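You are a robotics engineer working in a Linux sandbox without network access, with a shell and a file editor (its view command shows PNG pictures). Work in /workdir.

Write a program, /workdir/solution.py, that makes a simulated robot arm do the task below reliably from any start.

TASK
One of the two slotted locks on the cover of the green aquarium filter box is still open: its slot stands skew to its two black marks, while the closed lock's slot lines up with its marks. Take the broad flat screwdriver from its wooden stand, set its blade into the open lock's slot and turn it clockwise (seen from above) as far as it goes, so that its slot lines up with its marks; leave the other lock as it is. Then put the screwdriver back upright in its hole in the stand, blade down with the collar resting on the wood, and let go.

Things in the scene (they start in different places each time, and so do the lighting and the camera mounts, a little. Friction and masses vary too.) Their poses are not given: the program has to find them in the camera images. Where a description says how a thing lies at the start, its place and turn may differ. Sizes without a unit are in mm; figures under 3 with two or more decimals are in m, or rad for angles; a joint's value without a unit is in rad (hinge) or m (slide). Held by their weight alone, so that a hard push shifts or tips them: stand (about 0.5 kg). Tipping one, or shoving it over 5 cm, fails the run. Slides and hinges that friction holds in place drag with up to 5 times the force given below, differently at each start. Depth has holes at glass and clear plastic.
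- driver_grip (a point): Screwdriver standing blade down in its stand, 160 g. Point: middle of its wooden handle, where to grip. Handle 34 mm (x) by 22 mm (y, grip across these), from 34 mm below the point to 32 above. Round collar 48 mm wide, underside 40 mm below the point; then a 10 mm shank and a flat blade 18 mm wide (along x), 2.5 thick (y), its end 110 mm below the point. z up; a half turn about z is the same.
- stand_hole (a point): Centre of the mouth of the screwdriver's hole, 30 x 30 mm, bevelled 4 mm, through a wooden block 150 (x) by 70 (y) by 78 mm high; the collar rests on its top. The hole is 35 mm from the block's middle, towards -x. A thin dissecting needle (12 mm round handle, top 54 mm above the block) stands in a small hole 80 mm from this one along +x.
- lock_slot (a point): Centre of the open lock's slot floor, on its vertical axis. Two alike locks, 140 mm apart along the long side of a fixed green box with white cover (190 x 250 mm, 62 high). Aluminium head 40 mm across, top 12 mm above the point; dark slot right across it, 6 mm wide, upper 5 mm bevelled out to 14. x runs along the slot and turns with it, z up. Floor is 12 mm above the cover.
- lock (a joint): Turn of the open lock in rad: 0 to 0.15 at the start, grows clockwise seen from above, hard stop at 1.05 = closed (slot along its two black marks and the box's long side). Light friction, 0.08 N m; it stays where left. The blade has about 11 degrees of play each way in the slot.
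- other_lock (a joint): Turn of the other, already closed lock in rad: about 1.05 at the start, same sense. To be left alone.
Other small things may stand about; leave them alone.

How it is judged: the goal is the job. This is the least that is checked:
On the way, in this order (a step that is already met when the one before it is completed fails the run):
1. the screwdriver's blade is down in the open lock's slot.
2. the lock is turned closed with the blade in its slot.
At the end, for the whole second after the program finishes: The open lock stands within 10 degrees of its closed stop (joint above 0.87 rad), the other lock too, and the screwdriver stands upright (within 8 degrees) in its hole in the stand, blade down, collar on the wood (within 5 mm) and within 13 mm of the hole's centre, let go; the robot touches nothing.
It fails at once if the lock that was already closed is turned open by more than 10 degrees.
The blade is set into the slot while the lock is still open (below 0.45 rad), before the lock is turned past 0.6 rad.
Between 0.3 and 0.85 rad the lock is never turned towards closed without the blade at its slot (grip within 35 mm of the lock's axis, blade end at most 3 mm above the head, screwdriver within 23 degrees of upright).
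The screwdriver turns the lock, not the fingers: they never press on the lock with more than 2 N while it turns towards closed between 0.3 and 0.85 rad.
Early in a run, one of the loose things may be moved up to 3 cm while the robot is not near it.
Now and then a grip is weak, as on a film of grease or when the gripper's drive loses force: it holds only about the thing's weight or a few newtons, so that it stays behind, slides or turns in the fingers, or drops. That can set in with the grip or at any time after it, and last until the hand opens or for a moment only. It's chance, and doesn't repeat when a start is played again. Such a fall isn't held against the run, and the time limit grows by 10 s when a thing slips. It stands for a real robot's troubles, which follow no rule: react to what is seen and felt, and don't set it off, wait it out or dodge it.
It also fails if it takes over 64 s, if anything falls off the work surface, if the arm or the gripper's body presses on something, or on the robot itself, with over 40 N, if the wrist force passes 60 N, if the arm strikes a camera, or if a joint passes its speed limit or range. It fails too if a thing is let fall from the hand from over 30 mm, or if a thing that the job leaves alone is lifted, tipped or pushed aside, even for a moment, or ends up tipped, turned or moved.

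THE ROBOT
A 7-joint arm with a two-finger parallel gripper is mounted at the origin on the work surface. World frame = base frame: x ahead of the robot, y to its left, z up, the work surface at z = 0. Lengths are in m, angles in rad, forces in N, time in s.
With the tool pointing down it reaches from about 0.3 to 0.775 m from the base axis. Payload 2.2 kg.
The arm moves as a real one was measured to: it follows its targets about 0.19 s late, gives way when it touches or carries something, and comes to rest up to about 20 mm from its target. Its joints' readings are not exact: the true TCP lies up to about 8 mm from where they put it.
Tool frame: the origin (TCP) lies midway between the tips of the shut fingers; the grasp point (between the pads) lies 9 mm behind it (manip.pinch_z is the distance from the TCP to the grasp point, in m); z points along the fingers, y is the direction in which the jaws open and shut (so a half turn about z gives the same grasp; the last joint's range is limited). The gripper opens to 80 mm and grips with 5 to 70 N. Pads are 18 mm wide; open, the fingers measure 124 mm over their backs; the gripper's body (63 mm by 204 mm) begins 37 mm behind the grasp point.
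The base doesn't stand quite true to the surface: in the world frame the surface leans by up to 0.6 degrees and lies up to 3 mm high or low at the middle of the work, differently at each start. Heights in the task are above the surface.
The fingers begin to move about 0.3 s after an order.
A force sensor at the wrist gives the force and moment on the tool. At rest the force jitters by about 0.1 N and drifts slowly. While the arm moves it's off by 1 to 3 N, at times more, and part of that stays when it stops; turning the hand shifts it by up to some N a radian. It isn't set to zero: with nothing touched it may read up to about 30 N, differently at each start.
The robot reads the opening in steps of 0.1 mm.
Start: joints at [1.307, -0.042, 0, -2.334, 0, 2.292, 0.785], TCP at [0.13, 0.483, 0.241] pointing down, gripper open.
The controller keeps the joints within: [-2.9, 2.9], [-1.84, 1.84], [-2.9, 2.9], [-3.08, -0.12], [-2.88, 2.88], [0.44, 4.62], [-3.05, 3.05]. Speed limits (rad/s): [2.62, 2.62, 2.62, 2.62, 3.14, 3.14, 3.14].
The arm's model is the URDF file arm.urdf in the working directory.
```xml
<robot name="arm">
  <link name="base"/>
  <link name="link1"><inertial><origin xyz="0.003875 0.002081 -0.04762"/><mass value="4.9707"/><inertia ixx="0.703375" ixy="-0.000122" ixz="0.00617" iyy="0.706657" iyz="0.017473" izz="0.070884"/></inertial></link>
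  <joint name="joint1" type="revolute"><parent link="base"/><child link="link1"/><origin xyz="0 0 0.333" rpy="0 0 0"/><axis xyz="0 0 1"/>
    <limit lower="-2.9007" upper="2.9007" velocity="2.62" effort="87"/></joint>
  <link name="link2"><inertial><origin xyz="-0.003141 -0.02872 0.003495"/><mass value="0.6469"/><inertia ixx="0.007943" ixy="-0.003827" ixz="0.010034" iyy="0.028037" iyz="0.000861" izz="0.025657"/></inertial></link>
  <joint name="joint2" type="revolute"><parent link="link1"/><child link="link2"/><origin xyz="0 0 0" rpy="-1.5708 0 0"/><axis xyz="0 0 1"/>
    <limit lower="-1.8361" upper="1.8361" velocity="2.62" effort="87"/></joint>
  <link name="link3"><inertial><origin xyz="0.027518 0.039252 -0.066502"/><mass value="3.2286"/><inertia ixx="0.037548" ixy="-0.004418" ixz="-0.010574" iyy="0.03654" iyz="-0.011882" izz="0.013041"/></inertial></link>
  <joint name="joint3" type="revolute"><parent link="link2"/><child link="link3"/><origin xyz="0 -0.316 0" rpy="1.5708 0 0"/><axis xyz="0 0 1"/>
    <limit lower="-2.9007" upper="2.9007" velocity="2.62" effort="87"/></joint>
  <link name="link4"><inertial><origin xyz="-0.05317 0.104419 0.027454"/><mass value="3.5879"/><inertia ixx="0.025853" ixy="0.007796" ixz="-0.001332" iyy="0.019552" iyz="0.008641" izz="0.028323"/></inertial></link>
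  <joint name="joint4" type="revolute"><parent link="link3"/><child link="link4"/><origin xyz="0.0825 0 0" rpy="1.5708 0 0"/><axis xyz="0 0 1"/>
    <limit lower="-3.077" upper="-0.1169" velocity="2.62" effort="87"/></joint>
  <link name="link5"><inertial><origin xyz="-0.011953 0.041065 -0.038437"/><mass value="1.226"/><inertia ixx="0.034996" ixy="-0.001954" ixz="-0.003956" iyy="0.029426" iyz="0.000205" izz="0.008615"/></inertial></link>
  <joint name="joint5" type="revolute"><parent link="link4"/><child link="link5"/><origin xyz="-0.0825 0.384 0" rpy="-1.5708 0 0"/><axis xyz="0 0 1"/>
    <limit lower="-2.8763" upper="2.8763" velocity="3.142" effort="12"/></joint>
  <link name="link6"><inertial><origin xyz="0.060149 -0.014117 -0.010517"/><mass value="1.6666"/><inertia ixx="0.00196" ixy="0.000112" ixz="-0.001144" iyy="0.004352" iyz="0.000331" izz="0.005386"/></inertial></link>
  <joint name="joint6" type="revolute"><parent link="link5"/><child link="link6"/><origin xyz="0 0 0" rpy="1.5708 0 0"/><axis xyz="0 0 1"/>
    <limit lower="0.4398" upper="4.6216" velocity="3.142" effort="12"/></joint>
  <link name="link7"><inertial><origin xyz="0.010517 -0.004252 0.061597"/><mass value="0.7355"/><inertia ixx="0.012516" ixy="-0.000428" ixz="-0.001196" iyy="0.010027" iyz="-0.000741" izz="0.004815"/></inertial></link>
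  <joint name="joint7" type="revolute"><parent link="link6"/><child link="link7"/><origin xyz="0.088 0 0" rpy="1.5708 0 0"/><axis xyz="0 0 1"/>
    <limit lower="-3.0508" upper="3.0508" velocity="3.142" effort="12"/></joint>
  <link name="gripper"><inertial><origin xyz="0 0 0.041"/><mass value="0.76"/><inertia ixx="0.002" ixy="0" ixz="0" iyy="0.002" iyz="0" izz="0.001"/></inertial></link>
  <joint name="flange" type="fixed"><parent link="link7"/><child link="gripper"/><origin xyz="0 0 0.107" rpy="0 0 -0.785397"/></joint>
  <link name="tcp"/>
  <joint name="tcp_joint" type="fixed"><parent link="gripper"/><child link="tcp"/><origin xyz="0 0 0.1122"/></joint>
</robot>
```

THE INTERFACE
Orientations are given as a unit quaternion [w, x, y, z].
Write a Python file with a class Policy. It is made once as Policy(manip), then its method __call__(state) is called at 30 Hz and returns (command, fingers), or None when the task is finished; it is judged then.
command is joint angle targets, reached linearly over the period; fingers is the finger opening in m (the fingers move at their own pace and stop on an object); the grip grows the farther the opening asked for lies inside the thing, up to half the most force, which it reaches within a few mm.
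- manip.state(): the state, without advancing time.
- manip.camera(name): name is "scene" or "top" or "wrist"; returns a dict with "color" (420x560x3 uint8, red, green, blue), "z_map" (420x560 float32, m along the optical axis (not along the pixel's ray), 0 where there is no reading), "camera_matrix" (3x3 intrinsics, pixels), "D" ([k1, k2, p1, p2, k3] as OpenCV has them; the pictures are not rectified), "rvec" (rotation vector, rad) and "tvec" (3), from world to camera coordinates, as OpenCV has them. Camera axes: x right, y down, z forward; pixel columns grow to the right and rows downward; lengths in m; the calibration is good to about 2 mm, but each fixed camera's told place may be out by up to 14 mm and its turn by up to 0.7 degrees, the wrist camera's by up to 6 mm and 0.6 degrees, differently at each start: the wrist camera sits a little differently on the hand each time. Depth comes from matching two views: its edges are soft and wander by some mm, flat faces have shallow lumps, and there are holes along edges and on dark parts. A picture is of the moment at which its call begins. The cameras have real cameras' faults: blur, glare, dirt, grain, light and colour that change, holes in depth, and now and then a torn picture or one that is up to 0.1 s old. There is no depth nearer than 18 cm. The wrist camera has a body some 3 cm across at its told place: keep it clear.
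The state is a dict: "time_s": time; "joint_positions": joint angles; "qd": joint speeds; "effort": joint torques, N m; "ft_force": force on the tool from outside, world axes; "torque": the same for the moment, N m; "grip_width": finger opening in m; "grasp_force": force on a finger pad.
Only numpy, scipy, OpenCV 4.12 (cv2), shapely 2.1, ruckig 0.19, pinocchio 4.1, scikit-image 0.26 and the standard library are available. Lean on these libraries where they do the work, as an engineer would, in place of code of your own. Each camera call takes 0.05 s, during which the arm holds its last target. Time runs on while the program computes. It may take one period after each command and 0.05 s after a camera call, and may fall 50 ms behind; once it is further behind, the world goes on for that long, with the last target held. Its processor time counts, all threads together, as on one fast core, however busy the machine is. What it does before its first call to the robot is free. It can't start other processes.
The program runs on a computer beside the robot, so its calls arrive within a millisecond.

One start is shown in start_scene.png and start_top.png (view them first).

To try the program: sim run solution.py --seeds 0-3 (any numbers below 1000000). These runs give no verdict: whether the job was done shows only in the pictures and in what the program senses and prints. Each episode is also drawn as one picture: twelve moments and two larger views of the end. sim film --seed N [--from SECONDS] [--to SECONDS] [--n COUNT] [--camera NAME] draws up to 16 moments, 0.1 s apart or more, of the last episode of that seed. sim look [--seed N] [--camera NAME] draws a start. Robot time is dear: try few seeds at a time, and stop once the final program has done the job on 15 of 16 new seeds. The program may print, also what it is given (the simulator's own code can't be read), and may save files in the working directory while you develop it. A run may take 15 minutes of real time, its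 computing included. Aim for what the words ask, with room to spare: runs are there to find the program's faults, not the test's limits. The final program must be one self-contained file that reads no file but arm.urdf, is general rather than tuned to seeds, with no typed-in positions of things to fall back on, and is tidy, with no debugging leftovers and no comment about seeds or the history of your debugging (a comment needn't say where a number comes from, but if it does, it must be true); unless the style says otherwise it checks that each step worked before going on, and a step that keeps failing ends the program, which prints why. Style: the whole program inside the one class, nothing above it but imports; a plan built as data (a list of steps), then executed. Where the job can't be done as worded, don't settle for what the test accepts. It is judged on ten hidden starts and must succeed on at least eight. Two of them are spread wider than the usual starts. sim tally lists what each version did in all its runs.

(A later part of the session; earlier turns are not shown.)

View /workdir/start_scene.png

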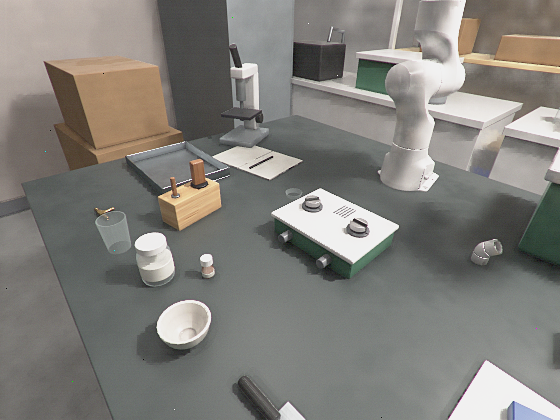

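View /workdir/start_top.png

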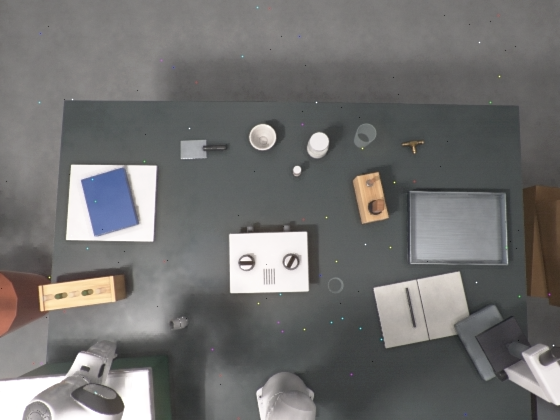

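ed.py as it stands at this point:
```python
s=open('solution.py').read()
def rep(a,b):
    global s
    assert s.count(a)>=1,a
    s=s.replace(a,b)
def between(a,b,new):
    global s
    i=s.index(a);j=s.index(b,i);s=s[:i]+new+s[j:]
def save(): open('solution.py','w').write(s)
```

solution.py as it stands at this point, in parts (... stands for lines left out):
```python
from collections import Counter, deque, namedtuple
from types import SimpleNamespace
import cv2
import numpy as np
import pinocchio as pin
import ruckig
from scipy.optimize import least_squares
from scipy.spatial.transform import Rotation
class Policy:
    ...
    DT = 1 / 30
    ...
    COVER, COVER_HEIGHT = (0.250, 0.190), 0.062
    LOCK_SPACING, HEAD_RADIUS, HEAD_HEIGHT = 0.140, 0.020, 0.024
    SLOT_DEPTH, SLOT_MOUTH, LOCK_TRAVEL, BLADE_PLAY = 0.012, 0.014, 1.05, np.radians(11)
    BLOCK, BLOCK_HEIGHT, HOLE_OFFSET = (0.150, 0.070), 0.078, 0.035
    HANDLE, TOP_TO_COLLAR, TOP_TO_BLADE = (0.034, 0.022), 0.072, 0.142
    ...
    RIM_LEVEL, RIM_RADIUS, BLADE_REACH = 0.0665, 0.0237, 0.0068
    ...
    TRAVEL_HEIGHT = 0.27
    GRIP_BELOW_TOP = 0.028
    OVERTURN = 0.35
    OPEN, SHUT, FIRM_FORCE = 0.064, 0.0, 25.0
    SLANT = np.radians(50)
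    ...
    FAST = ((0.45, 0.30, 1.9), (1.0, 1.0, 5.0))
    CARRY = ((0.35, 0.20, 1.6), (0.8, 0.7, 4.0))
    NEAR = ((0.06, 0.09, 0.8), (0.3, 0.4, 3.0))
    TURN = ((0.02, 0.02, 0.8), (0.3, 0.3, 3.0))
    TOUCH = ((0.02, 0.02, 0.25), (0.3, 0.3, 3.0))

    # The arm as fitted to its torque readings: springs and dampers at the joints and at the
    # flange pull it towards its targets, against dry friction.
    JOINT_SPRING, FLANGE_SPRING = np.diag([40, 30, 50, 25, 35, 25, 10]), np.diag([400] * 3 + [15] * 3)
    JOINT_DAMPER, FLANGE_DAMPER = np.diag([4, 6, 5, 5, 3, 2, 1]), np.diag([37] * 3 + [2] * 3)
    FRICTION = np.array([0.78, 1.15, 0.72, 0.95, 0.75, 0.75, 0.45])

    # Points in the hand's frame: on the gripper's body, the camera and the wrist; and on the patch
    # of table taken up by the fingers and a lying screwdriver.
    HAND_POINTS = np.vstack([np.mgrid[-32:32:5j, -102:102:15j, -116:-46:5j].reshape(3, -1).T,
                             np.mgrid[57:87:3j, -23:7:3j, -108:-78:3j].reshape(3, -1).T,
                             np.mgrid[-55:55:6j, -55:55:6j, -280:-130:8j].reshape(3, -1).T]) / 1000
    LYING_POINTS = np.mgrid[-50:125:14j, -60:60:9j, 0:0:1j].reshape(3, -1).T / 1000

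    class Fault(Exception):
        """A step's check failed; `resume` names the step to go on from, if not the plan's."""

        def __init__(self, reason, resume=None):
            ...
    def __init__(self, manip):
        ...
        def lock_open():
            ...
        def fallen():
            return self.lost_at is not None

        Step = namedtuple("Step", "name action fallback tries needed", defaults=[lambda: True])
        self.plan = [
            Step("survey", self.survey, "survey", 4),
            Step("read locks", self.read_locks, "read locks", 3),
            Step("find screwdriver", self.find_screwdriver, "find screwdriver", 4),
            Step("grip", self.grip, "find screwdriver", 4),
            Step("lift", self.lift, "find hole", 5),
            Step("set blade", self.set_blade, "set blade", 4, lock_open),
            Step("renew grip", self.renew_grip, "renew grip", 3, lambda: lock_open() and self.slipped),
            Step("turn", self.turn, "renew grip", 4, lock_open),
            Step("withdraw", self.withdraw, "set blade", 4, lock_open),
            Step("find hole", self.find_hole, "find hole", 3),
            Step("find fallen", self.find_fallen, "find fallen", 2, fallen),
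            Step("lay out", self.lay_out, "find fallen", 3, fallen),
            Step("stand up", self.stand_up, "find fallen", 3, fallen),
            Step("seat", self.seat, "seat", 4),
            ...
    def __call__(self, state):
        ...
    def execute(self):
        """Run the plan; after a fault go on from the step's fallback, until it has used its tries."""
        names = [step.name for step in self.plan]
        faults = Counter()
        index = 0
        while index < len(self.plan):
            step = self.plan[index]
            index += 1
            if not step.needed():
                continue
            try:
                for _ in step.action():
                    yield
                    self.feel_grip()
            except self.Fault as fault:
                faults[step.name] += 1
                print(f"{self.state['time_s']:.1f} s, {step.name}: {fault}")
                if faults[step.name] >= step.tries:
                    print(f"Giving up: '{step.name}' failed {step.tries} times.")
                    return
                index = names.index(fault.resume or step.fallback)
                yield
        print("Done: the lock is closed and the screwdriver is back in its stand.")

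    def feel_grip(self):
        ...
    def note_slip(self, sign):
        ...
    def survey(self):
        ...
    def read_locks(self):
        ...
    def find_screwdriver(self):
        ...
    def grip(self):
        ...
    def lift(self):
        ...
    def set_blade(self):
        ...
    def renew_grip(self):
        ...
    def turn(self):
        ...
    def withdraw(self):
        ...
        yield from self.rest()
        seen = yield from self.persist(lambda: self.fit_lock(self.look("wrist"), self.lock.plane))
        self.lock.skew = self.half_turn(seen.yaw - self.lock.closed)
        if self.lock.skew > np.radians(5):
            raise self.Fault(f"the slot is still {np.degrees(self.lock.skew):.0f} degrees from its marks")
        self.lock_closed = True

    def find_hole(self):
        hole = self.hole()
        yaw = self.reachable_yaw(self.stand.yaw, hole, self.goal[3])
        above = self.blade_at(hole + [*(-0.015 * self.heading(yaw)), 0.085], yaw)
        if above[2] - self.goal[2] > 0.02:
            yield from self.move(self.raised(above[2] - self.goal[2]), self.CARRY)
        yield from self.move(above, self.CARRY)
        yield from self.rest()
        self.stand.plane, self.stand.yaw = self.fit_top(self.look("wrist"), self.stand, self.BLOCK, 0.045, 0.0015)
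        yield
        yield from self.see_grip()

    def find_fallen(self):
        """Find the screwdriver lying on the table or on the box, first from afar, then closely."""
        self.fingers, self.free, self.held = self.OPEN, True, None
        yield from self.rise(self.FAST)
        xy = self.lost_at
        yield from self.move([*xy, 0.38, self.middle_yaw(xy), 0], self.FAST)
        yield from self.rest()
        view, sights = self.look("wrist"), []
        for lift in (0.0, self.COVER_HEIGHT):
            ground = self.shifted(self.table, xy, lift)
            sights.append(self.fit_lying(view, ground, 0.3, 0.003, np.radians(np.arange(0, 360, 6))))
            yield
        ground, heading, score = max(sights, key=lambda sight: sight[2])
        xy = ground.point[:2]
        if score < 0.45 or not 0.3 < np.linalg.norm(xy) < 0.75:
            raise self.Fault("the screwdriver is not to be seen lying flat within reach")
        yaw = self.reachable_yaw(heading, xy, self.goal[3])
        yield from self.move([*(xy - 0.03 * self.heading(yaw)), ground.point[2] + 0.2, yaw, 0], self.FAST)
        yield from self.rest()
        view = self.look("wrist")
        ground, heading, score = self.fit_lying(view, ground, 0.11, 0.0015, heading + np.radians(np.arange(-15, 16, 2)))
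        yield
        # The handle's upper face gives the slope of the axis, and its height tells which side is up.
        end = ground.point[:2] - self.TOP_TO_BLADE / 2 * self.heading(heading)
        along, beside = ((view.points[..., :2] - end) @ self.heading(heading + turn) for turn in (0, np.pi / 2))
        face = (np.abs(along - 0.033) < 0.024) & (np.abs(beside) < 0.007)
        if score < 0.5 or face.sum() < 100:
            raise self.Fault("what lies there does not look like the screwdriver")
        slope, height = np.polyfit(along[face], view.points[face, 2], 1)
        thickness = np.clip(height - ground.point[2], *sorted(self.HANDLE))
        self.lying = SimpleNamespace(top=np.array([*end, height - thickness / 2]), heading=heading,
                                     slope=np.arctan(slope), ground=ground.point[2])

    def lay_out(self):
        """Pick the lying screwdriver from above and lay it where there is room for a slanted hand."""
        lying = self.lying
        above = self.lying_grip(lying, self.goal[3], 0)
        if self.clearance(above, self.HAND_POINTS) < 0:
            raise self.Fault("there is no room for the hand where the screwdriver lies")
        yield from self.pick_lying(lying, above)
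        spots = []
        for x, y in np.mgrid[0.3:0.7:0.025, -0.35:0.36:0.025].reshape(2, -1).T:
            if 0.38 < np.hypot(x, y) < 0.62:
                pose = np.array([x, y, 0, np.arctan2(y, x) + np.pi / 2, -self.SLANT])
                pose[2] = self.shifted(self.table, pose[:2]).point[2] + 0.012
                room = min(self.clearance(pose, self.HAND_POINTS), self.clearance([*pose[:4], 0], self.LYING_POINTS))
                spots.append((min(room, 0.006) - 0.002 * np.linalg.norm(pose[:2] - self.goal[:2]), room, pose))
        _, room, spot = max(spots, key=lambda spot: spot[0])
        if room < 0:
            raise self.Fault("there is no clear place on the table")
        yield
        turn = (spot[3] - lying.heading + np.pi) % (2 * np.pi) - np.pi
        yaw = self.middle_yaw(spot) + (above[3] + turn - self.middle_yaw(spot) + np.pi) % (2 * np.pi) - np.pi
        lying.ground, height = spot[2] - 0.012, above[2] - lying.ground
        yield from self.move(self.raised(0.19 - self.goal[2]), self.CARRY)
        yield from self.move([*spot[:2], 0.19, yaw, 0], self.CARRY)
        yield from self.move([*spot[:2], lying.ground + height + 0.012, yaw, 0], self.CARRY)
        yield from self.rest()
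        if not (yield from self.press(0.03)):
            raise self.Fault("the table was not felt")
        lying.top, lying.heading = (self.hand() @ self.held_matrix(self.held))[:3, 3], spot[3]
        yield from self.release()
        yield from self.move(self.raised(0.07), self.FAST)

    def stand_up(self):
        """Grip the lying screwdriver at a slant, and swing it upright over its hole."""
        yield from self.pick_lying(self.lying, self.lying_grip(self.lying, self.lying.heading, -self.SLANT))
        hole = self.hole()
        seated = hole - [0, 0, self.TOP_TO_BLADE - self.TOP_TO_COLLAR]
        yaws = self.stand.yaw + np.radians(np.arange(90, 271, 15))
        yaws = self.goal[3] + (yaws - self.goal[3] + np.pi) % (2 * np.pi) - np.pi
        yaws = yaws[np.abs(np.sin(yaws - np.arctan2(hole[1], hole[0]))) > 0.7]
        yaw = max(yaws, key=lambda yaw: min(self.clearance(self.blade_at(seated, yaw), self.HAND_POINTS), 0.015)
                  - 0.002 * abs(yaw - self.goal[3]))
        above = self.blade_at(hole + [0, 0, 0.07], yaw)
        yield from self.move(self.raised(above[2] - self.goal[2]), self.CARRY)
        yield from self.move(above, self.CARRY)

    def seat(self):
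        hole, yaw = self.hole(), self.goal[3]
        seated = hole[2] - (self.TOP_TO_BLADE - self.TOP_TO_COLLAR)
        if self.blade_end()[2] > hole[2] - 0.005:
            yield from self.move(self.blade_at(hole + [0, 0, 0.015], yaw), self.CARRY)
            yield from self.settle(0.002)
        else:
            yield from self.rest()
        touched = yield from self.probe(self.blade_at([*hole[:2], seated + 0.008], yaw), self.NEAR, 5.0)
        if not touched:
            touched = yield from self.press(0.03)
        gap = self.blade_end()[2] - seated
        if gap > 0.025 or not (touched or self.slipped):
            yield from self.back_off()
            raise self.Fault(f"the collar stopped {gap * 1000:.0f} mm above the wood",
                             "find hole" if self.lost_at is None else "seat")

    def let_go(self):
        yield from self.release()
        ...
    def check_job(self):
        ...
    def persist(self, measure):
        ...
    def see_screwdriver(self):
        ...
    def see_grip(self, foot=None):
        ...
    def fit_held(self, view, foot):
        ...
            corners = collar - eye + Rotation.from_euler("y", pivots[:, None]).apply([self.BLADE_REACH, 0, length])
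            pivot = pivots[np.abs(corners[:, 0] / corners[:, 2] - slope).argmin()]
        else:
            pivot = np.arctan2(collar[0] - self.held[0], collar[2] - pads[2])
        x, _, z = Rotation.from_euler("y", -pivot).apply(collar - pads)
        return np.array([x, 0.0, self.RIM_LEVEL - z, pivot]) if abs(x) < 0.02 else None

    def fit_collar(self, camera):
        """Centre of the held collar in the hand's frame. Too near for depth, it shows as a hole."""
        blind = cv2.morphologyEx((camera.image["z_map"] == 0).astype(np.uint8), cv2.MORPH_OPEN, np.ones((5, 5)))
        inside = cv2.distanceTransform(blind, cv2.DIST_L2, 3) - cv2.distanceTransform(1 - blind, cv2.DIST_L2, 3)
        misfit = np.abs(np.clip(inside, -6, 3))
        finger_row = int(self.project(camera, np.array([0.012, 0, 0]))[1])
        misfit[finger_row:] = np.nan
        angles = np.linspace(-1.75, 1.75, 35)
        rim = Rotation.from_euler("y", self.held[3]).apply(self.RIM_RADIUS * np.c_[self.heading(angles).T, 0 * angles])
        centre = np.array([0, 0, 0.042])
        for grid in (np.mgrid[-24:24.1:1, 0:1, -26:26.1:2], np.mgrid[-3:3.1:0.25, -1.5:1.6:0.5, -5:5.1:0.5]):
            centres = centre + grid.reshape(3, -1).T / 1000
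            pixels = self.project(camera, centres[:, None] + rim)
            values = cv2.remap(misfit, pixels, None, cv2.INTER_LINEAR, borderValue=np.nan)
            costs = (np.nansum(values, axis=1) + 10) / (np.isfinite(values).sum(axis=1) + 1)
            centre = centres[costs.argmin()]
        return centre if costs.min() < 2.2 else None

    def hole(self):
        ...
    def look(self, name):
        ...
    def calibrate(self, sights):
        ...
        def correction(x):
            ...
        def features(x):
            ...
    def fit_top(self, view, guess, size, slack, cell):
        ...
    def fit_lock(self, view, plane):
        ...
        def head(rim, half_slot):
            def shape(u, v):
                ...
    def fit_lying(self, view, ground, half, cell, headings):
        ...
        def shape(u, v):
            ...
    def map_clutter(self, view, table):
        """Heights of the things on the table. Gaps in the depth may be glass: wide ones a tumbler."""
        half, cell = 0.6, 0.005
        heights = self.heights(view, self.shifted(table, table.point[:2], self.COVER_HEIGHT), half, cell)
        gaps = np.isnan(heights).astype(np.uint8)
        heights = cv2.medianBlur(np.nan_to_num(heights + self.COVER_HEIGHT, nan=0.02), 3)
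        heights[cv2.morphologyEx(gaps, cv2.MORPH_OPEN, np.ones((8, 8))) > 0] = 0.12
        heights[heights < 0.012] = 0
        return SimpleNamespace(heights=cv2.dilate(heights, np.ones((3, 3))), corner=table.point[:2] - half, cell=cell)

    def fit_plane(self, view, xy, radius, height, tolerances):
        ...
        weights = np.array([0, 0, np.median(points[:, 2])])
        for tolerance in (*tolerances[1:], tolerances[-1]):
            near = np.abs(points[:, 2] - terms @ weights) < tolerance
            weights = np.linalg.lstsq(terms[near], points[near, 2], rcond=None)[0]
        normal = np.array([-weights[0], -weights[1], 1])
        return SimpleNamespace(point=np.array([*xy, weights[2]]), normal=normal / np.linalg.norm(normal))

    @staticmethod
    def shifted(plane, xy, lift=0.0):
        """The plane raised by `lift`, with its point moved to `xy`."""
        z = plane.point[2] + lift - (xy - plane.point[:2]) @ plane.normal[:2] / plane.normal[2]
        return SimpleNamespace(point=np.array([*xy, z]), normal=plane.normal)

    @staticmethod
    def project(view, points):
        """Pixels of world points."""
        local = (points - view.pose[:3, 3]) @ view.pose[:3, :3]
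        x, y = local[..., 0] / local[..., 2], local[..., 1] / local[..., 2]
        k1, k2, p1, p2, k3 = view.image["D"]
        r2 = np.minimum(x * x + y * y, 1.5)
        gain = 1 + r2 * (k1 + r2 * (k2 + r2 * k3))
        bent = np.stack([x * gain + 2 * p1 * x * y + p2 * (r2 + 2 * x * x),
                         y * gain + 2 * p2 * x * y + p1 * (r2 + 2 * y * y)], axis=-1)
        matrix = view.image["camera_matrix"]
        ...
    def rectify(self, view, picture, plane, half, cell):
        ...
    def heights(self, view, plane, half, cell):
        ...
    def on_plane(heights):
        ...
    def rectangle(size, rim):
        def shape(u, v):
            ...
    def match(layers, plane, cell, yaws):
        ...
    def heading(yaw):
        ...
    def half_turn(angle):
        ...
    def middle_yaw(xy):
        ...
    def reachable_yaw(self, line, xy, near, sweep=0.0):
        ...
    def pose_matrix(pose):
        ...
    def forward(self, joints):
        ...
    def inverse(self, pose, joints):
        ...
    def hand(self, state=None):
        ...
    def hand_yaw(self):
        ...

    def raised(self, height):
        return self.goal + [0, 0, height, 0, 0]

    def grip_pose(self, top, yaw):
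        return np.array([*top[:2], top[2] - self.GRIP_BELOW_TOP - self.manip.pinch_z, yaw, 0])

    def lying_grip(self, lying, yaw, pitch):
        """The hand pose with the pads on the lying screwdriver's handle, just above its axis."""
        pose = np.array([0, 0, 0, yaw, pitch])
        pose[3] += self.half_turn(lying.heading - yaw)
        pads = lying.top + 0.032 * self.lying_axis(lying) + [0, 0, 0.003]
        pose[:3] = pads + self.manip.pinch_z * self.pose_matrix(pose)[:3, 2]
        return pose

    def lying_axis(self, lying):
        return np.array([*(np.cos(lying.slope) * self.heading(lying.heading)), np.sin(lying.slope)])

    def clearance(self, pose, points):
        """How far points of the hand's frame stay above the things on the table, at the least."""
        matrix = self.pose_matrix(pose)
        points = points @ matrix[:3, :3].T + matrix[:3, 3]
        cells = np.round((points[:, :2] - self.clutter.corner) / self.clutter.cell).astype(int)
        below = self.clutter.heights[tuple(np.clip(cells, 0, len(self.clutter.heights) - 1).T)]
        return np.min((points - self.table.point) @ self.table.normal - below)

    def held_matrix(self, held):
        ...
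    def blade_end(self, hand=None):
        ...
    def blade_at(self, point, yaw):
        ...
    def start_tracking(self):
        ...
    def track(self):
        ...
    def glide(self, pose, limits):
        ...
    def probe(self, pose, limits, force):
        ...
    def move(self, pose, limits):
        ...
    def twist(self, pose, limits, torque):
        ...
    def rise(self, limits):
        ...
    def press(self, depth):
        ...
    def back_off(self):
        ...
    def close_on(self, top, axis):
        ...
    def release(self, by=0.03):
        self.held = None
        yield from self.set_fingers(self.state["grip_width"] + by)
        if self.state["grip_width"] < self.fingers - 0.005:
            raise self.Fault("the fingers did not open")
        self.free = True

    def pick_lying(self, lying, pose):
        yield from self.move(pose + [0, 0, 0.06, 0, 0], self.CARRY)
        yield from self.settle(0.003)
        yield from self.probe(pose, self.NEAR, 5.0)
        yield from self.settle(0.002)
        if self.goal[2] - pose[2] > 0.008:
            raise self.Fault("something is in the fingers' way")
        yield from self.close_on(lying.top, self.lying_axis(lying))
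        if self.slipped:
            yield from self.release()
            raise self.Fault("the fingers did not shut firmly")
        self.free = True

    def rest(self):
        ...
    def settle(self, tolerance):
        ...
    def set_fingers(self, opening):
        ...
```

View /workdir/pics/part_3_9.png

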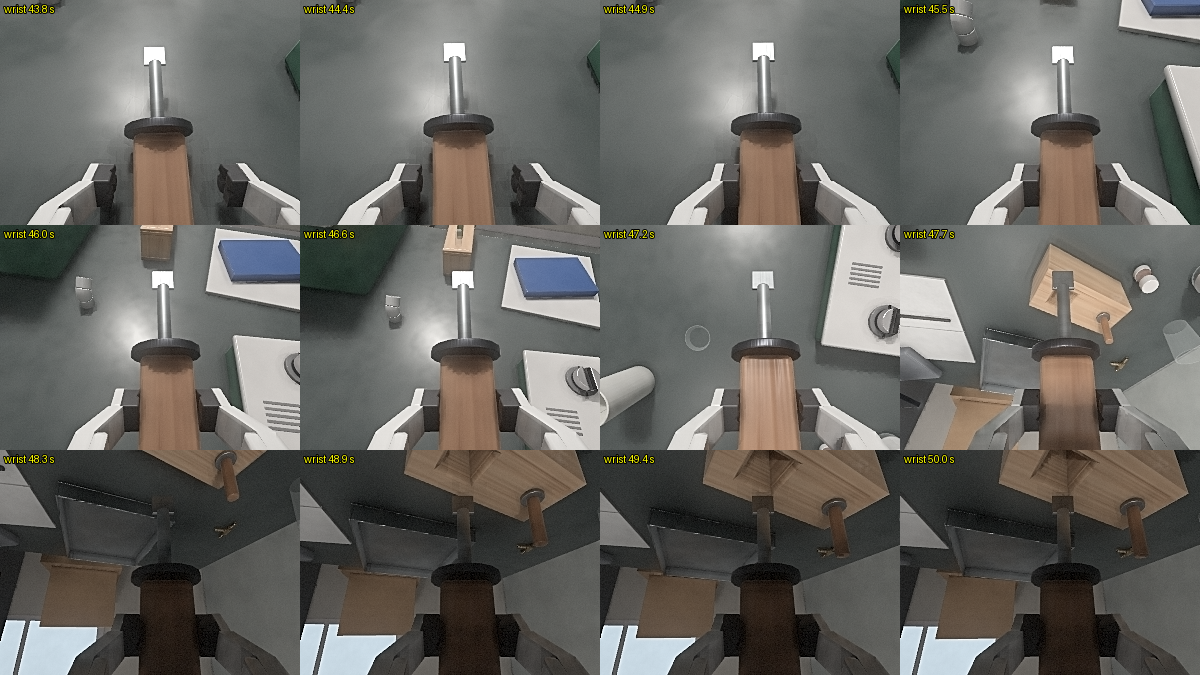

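```bash
cd /workdir; python3 - <<'E'
from ed import *
rep('''            Step("find hole", self.find_hole, "find hole", 3),
''','')
rep('''            Step("seat", self.seat, "seat", 4),''','''            Step("find hole", self.find_hole, "find hole", 3),
            Step("seat", self.seat, "find hole", 4),''')
rep('''mm above the wood",
                             "find hole" if self.lost_at is None else "seat")''','''mm above the wood")''')
i=s.index if False else None
import ed
a=ed.s.index("    def find_hole(self):");b=ed.s.index("    def find_fallen(self):");ed.s=ed.s[:a]+ed.s[b:]
between("    def lay_out(self):","    def seat(self):",'''    def lay_out(self):
        """Pick the lying screwdriver from above and lay it where there is room for a slanted hand."""
        lying = self.lying
        grips = [self.lying_grip(self.goal[3], pitch, along, higher) for higher in (0, 0.003, 0.006)
                 for pitch in (0, -0.3, 0.3) for along in (0.035, 0.048, 0.02)]
        grip = max(grips, key=lambda pose: min(self.clearance(pose, self.HAND_POINTS), 0.004))
        if self.clearance(grip, self.HAND_POINTS) < -0.004:
            raise self.Fault("there is no room for the hand where the screwdriver lies")
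        spot = self.clear_spot(grip[:2])
        yield from self.pick_lying(grip)
        middle = self.middle_yaw(spot)
        yaw = middle + self.full_turn(grip[3] + spot[3] - lying.heading - middle)
        height = self.shifted(self.table, spot[:2]).point[2] + grip[2] - lying.ground
        yield from self.move(self.raised(0.18 - self.goal[2]), self.FAST)
        yield from self.move([*spot[:2], 0.18, yaw, 0], self.CARRY)
        yield from self.move([*spot[:2], height + 0.012, yaw, grip[4]], self.CARRY)
        yield from self.rest()
        if not (yield from self.press(0.03)):
            raise self.Fault("the table was not felt")
        lying.top, lying.heading = (self.hand() @ self.held_matrix(self.held))[:3, 3], spot[3]
        yield from self.release()
        yield from self.move([*spot[:2], height + 0.06, yaw, 0], self.FAST)

    def stand_up(self):
        """Grip the lying screwdriver at a slant and swing it upright. The hand leans across the
        arm's plane, for leaning outwards would line up the wrist's joints."""
        grip = self.lying_grip(self.lying.heading, -self.SLANT, 0.032, 0.003)
        yield from self.move([*self.goal[:3], grip[3], 0], self.FAST)
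        yield from self.pick_lying(grip)
        hole = self.hole()
        seated = hole - [0, 0, self.TOP_TO_BLADE - self.TOP_TO_COLLAR]
        across = np.arctan2(hole[1], hole[0]) + np.pi / 2

        def merit(yaw):
            room = self.clearance(self.blade_at(seated, yaw), self.HAND_POINTS)
            over_needle = max(0, np.cos(yaw - self.stand.yaw) - 0.2)
            return min(room, 0.012) - over_needle - 0.002 * abs(yaw - across)

        yaw = max(across + np.radians([0, 15, -15, 30, -30, 45, 60]), key=merit)
        yield from self.move(self.raised(0.22 - self.goal[2]), self.FAST)
        yield from self.move(self.hole_viewpoint(yaw), self.CARRY)

    def find_hole(self):
        slanted = self.held[3] > self.SLANT / 1.5
        yaw = self.goal[3] if slanted else self.reachable_yaw(self.stand.yaw, self.hole(), self.goal[3])
        above = self.hole_viewpoint(yaw)
        if above[2] - self.goal[2] > 0.02:
            yield from self.move(self.raised(above[2] - self.goal[2]), self.CARRY)
        yield from self.move(above, self.CARRY)
        yield from self.rest()
        view = self.look("wrist")
        self.stand.plane, self.stand.yaw = self.fit_top(view, self.stand, self.BLOCK, 0.045, 0.0015)
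        yield
        if slanted:
            self.held[3] = self.fit_slant(view)
        else:
            yield from self.see_grip()

''')
rep('''        thickness = np.clip(height - ground.point[2], *sorted(self.HANDLE))
        self.lying = SimpleNamespace(top=np.array([*end, height - thickness / 2]), heading=heading,
                                     slope=np.arctan(slope), ground=ground.point[2])''','''        thickness, width = sorted(self.HANDLE, key=lambda side: abs(height - ground.point[2] - side))
        self.lying = SimpleNamespace(top=np.array([*end, height - thickness / 2]), heading=heading,
                                     slope=np.arctan(slope), width=width, ground=ground.point[2])''')
rep("    def fit_collar(",'''    def fit_slant(self, view):
        """Pivot of the screwdriver held at a slant: all of it is too near for depth, so the hole in
        the depth ends where the blade does."""
        pivots = self.held[3] + np.arange(-0.2, 0.2, 0.005)
        probes = np.mgrid[0:0:1j, -0.002:0.002:5j, -0.006:0.006:12j].reshape(3, -1).T
        ends = np.c_[probes + [0, 0, self.TOP_TO_BLADE], np.ones(len(probes))]
        points = np.array([ends @ (view.hand @ self.held_matrix([*self.held[:3], pivot]))[:3].T for pivot in pivots])
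        blind = cv2.remap(np.float32(view.image["z_map"] == 0), self.project(view, points), None, cv2.INTER_LINEAR)
        contrast = blind @ -np.sign(probes[:, 2]) / (len(probes) / 2)
        if contrast.max() < 0.3:
            raise self.Fault("the blade's end is not where it should be")
        return pivots[contrast.argmax()]

    def fit_collar(''')
between("    def lying_grip(","    def clearance(",'''    def hole_viewpoint(self, yaw):
        """A hand pose from which the camera sees the hole past the held screwdriver."""
        ahead = 0.08 * np.tan(self.held[3]) - 0.015
        return self.blade_at(self.hole() + [*(ahead * self.heading(yaw)), 0.085], yaw)

    def lying_axis(self):
        slope = self.lying.slope
        return np.array([*(np.cos(slope) * self.heading(self.lying.heading)), np.sin(slope)])

    def lying_grip(self, yaw, pitch, along, higher):
        """The hand pose with the pads on the lying handle, `along` from its top and `higher` than its axis."""
        pose = np.array([0, 0, 0, yaw + self.half_turn(self.lying.heading - yaw), pitch])
        pads = self.lying.top + along * self.lying_axis() + [0, 0, higher]
        pose[:3] = pads + self.manip.pinch_z * self.pose_matrix(pose)[:3, 2]
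        return pose

    def clear_spot(self, near):
        """The nearest slanted hand pose on the table with room for it and the lying screwdriver."""
        spots = [np.array([*(radius * self.heading(bearing)), 0, bearing + np.pi / 2, -self.SLANT])
                 for radius in np.arange(0.38, 0.67, 0.02) for bearing in np.arange(-0.8, 0.8, 0.05)]
        for spot in sorted(spots, key=lambda spot: np.linalg.norm(spot[:2] - near)):
            spot[2] = self.shifted(self.table, spot[:2]).point[2] + 0.01
            if min(self.clearance([*spot[:4], 0], self.LYING_POINTS), self.clearance(spot, self.HAND_POINTS)) > 0:
                return spot
        raise self.Fault("there is no clear place on the table")

''')
between("    def pick_lying(","    def rest(",'''    def pick_lying(self, pose):
        self.fingers = self.lying.width + 0.018
        yield from self.move(pose + [0, 0, 0.055, 0, 0], self.CARRY)
        yield from self.settle(0.003)
        yield from self.probe(pose, self.NEAR, 5.0)
        yield from self.settle(0.002)
        if self.goal[2] - pose[2] > 0.005:
            raise self.Fault("something is in the hand's way")
        yield from self.close_on(self.lying.top, self.lying_axis())
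        if self.slipped:
            yield from self.release()
            raise self.Fault("the fingers did not shut firmly")
        self.free = True

''')
rep('''    @staticmethod
    def middle_yaw''','''    @staticmethod
    def full_turn(angle):
        return (angle + np.pi) % (2 * np.pi) - np.pi

    @staticmethod
    def middle_yaw''')
rep('''self.heights(view, self.shifted(table, table.point[:2], self.COVER_HEIGHT), half, cell)
        gaps''','''self.heights(view, self.shifted(table, table.point[:2], self.COVER_HEIGHT), half, cell)
        gaps''')
rep("cv2.medianBlur(np.nan_to_num(heights + self.COVER_HEIGHT, nan=0.02), 3)","cv2.medianBlur(np.nan_to_num(heights + self.COVER_HEIGHT, nan=0.015), 3)")
rep("heights[heights < 0.012] = 0","heights[heights < 0.012] = 0")
rep('''                    yield
                    self.feel_grip()
''','''                    yield
                    self.feel_grip()
                    if np.abs(self.history[0] - self.state["joint_positions"]).max() > 0.3:
                        print(f"Giving up in '{step.name}': the arm does not follow its targets.")
                        return
''')
rep('''np.mgrid[57:87:3j, -23:7:3j, -108:-78:3j].reshape(3, -1).T,
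''','''np.mgrid[-9:9:2j, -45:45:4j, -25:-25:1j].reshape(3, -1).T,
                             np.mgrid[57:87:3j, -23:7:3j, -108:-78:3j].reshape(3, -1).T,
''')
rep("on the gripper's body, the camera and the wrist; and on the patch\n    # of table","on the gripper's body, the fingers, the camera and the wrist; and on\n    # the patch of table")
save()
E
. ./mk.sh; mk "{'1639':('set blade',.3,.3,.026,1),'1021':('find hole',.2,.3,.026,1),'6008':('set blade',.6,.3,.026,1),'5011':('withdraw',.9,.3,.026,1)}"; sim run devf.py --seeds 5,6,8,9 | grep -v "survey\|read locks"
```

```text
seed 5: ran (26.47 s)
  peaks (forces smoothed over 0.04 s; joint_speed as a share of its limit): {'wrist_N': 4.15, 'joint_speed': 0.69}
  printed:
    tag 1639
    [  7.5] find screwdriver h [ 0.4321 -0.0576  0.1495] dyaw 0.03 off [ 0.2812  1.5808 72.001 ] [0.73, 0.8]
    [ 10.7] grip held [ 0.7267  0.     28.5849 18.3906] w 0.0219 f 35.0 []
    [ 12.8] lift  [(-1, 0, 1, -4)]
    13.5 s, weak grip on the screwdriver: the fingers have lost force
    13.9 s, set blade: the screwdriver is no longer in the hand
    15.8 s, find screwdriver: no upright handle over the stand (0.09)
    [ 18.6] find fallen namespace(top=array([0.5561, 0.2129, 0.0137]), heading=np.float64(4.120432759780235), slope=np.float64(0.18083113192570038), width=0.034, ground=np.float64(0.0002254277499442473)) [0.77, 0.07, 0.77, 0.05, 0.77, 0.09, 0.66, 0.43, 0.76]
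    18.6 s, lay out: there is no room for the hand where the screwdriver lies
    [ 21.8] find fallen namespace(top=array([0.556 , 0.2128, 0.0136]), heading=np.float64(4.121859122462538), slope=np.float64(0.18304902544853333), width=0.034, ground=np.float64(0.00022542503862511213)) [0.67, 0.45, 0.75]
    21.8 s, lay out: there is no room for the hand where the screwdriver lies
    [ 25.2] find fallen namespace(top=array([0.5559, 0.2128, 0.0138]), heading=np.float64(4.125164208364759), slope=np.float64(0.17778073673356434), width=0.034, ground=np.float64(0.0002264786119621529)) [0.67, 0.42, 0.75]
    25.2 s, lay out: there is no room for the hand where the screwdriver lies
    Giving up: 'lay out' failed 3 times.
seed 6: ran (37.93 s)
  peaks (forces smoothed over 0.04 s; joint_speed as a share of its limit): {'wrist_N': 7.66, 'joint_speed': 0.74}
  printed:
    tag 1021
    [  7.2] find screwdriver h [ 0.4886 -0.0929  0.1609] dyaw 0.08 off [-0.1515  2.3903 71.9771] [0.76, 0.79]
    [ 10.3] grip held [ 0.0892  0.     28.4262 12.2339] w 0.0219 f 35.0 []
    [ 12.3] lift  [(-1, 0, 1, 0)]
    [ 17.5] set blade blade-head [  0.9603   0.0406 -12.3506] [(-1, 0, 1, 6), (-3, 0, -2, 36)]
    [ 21.6] turn  [(-5, 0, -3, 49)]
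    [ 23.3] withdraw skew -0.1 [0.75]
    23.9 s, weak grip on the screwdriver: the fingers have lost force
    24.3 s, find hole: the screwdriver is no longer in the hand
    25.5 s, find screwdriver: no upright handle over the stand (0.02)
    [ 29.0] find fallen namespace(top=array([ 0.608 , -0.0339,  0.0232]), heading=np.float64(2.56037163572956), slope=np.float64(0.17788878574248534), width=0.034, ground=np.float64(0.012829441114604748)) [0.77, 0.03, 0.78, 0.02, 0.78, 0.02, 0.67, 0.38, 0.78]
    29.0 s, lay out: there is no room for the hand where the screwdriver lies
    [ 32.8] find fallen namespace(top=array([ 0.6082, -0.034 ,  0.0231]), heading=np.float64(2.555617198265171), slope=np.float64(0.17988998945773238), width=0.034, ground=np.float64(0.012835045843392606)) [0.67, 0.39, 0.78]
    32.8 s, lay out: there is no room for the hand where the screwdriver lies
    [ 36.6] find fallen namespace(top=array([ 0.6093, -0.0346,  0.023 ]), heading=np.float64(2.5604573614286332), slope=np.float64(0.17826587569183763), width=0.034, ground=np.float64(0.012845193112326219)) [0.66, 0.41, 0.78]
    36.6 s, lay out: there is no room for the hand where the screwdriver lies
    Giving up: 'lay out' failed 3 times.
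seed 8: stopped at 74.00 s: out of time (74.0 s)
  peaks (forces smoothed over 0.04 s; joint_speed as a share of its limit): {'wrist_N': 11.48, 'joint_speed': 0.77}
  printed:
    tag 6008
    [  7.6] find screwdriver h [ 0.4591 -0.2218  0.1557] dyaw 0.24 off [ 1.2506  1.6508 71.9829] [0.74, 0.81]
    [ 10.8] grip held [-0.1233  0.     28.4095  8.3383] w 0.0219 f 34.9 []
    [ 12.8] lift  [(0, 0, 0, 0)]
    13.8 s, weak grip on the screwdriver: the fingers have lost force
    14.2 s, set blade: the screwdriver is no longer in the hand
    16.0 s, find screwdriver: no upright handle over the stand (0.04)
    [ 19.4] find fallen namespace(top=array([0.5278, 0.1097, 0.0223]), heading=np.float64(4.536438275605871), slope=np.float64(0.09793843509787853), width=0.022, ground=np.float64(0.00548012249849845)) [0.79, 0.06, 0.79, 0.08, 0.78, 0.04, 0.58, 0.43, 0.67]
    23.5 s, lay out: the hand or the screwdriver ran into something
    [ 27.3] find fallen namespace(top=array([0.5279, 0.0775, 0.0214]), heading=np.float64(4.520940559049167), slope=np.float64(0.1115706556775887), width=0.022, ground=np.float64(0.0055376975807077495)) [0.65, 0.43, 0.71]
    [ 37.8] lay out [ 0.4116  0.0834  0.0745 -1.3708 -0.    ] None 0.022010000000000002 []
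    [ 45.8] stand up [ 0.4711 -0.16    0.2718  1.3794  0.807 ] [-0.0025  0.      0.0323  0.807 ] 0.022010000000000002 []
    [ 46.1] find hole hole [ 0.462  -0.2156  0.0831] [0.69]
    [ 50.2] seat blade-hole [  3.4017  -2.5882 -78.0826] []
    [ 52.1] let go  []
    53.3 s, check job: the lock is still open
    [ 56.5] grip held [ -0.3833   0.      28.4389 -16.3589] w 0.0219 f 34.9 [0.73, 0.81]
    [ 58.5] lift  [(4, 0, 2, 4)]
    58.7 s, weak grip on the screwdriver: the fingers have lost force
    [ 62.9] set blade blade-head [ 0.8943  0.3007 -9.0528] [(3, 0, -1, -6), (3, 0, -3, -25)]
    [ 65.3] renew grip  [(1, 0, -1, -8)]
    [ 69.2] turn  [(1, 0, 0, -5)]
    [ 70.9] withdraw skew -0.7 [0.75]
    [ 72.9] find hole hole [ 0.456  -0.2231  0.0835] [0.45, (1, 0, 1, 3)]
seed 9: ran (36.93 s, 0.15 s of it while the program computed)
  peaks (forces smoothed over 0.04 s; joint_speed as a share of its limit): {'wrist_N': 3.06, 'joint_speed': 0.74}
  printed:
    tag 5011
    [  7.9] find screwdriver h [ 0.5584 -0.2075  0.156 ] dyaw -0.12 off [ 1.7009  0.3728 72.0062] [0.75, 0.8]
    [ 11.1] grip held [ 0.1452  0.     28.2867 11.924 ] w 0.0219 f 34.9 []
    [ 13.2] lift  [(-1, 0, 1, -10)]
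    [ 18.2] set blade blade-head [  0.6192  -0.3421 -12.4245] [(0, 0, 2, -12), (-3, 0, 0, 31)]
    [ 22.1] turn  [(-3, 0, 2, 42)]
    23.3 s, weak grip on the screwdriver: the fingers have lost force
    23.8 s, withdraw: the screwdriver is no longer in the hand
    25.5 s, find screwdriver: no upright handle over the stand (0.14)
    [ 29.0] find fallen namespace(top=array([ 0.7058, -0.1096,  0.0173]), heading=np.float64(1.4743881480896928), slope=np.float64(0.1745693640820665), width=0.034, ground=np.float64(0.007280091351563377)) [0.77, 0.14, 0.77, 0.14, 0.76, 0.14, 0.68, 0.39, 0.78]
    29.0 s, lay out: there is no room for the hand where the screwdriver lies
    [ 32.3] find fallen namespace(top=array([ 0.7059, -0.1095,  0.0174]), heading=np.float64(1.4763191132845566), slope=np.float64(0.17296085994660215), width=0.034, ground=np.float64(0.007278547532900782)) [0.66, 0.4, 0.78]
    32.3 s, lay out: there is no room for the hand where the screwdriver lies
    [ 35.6] find fallen namespace(top=array([ 0.706 , -0.1093,  0.017 ]), heading=np.float64(1.477266183042385), slope=np.float64(0.18515502570780962), width=0.034, ground=np.float64(0.007278158523718892)) [0.66, 0.39, 0.78]
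    35.6 s, lay out: there is no room for the hand where the screwdriver lies
    Giving up: 'lay out' failed 3 times.
seed 5 drawn, picture: /workdir/pics/film_35_5.png
seed 6 drawn, picture: /workdir/pics/film_35_6.png
seed 8 drawn, picture: /workdir/pics/film_35_8.png
seed 9 drawn, picture: /workdir/pics/film_35_9.png
4 run
```

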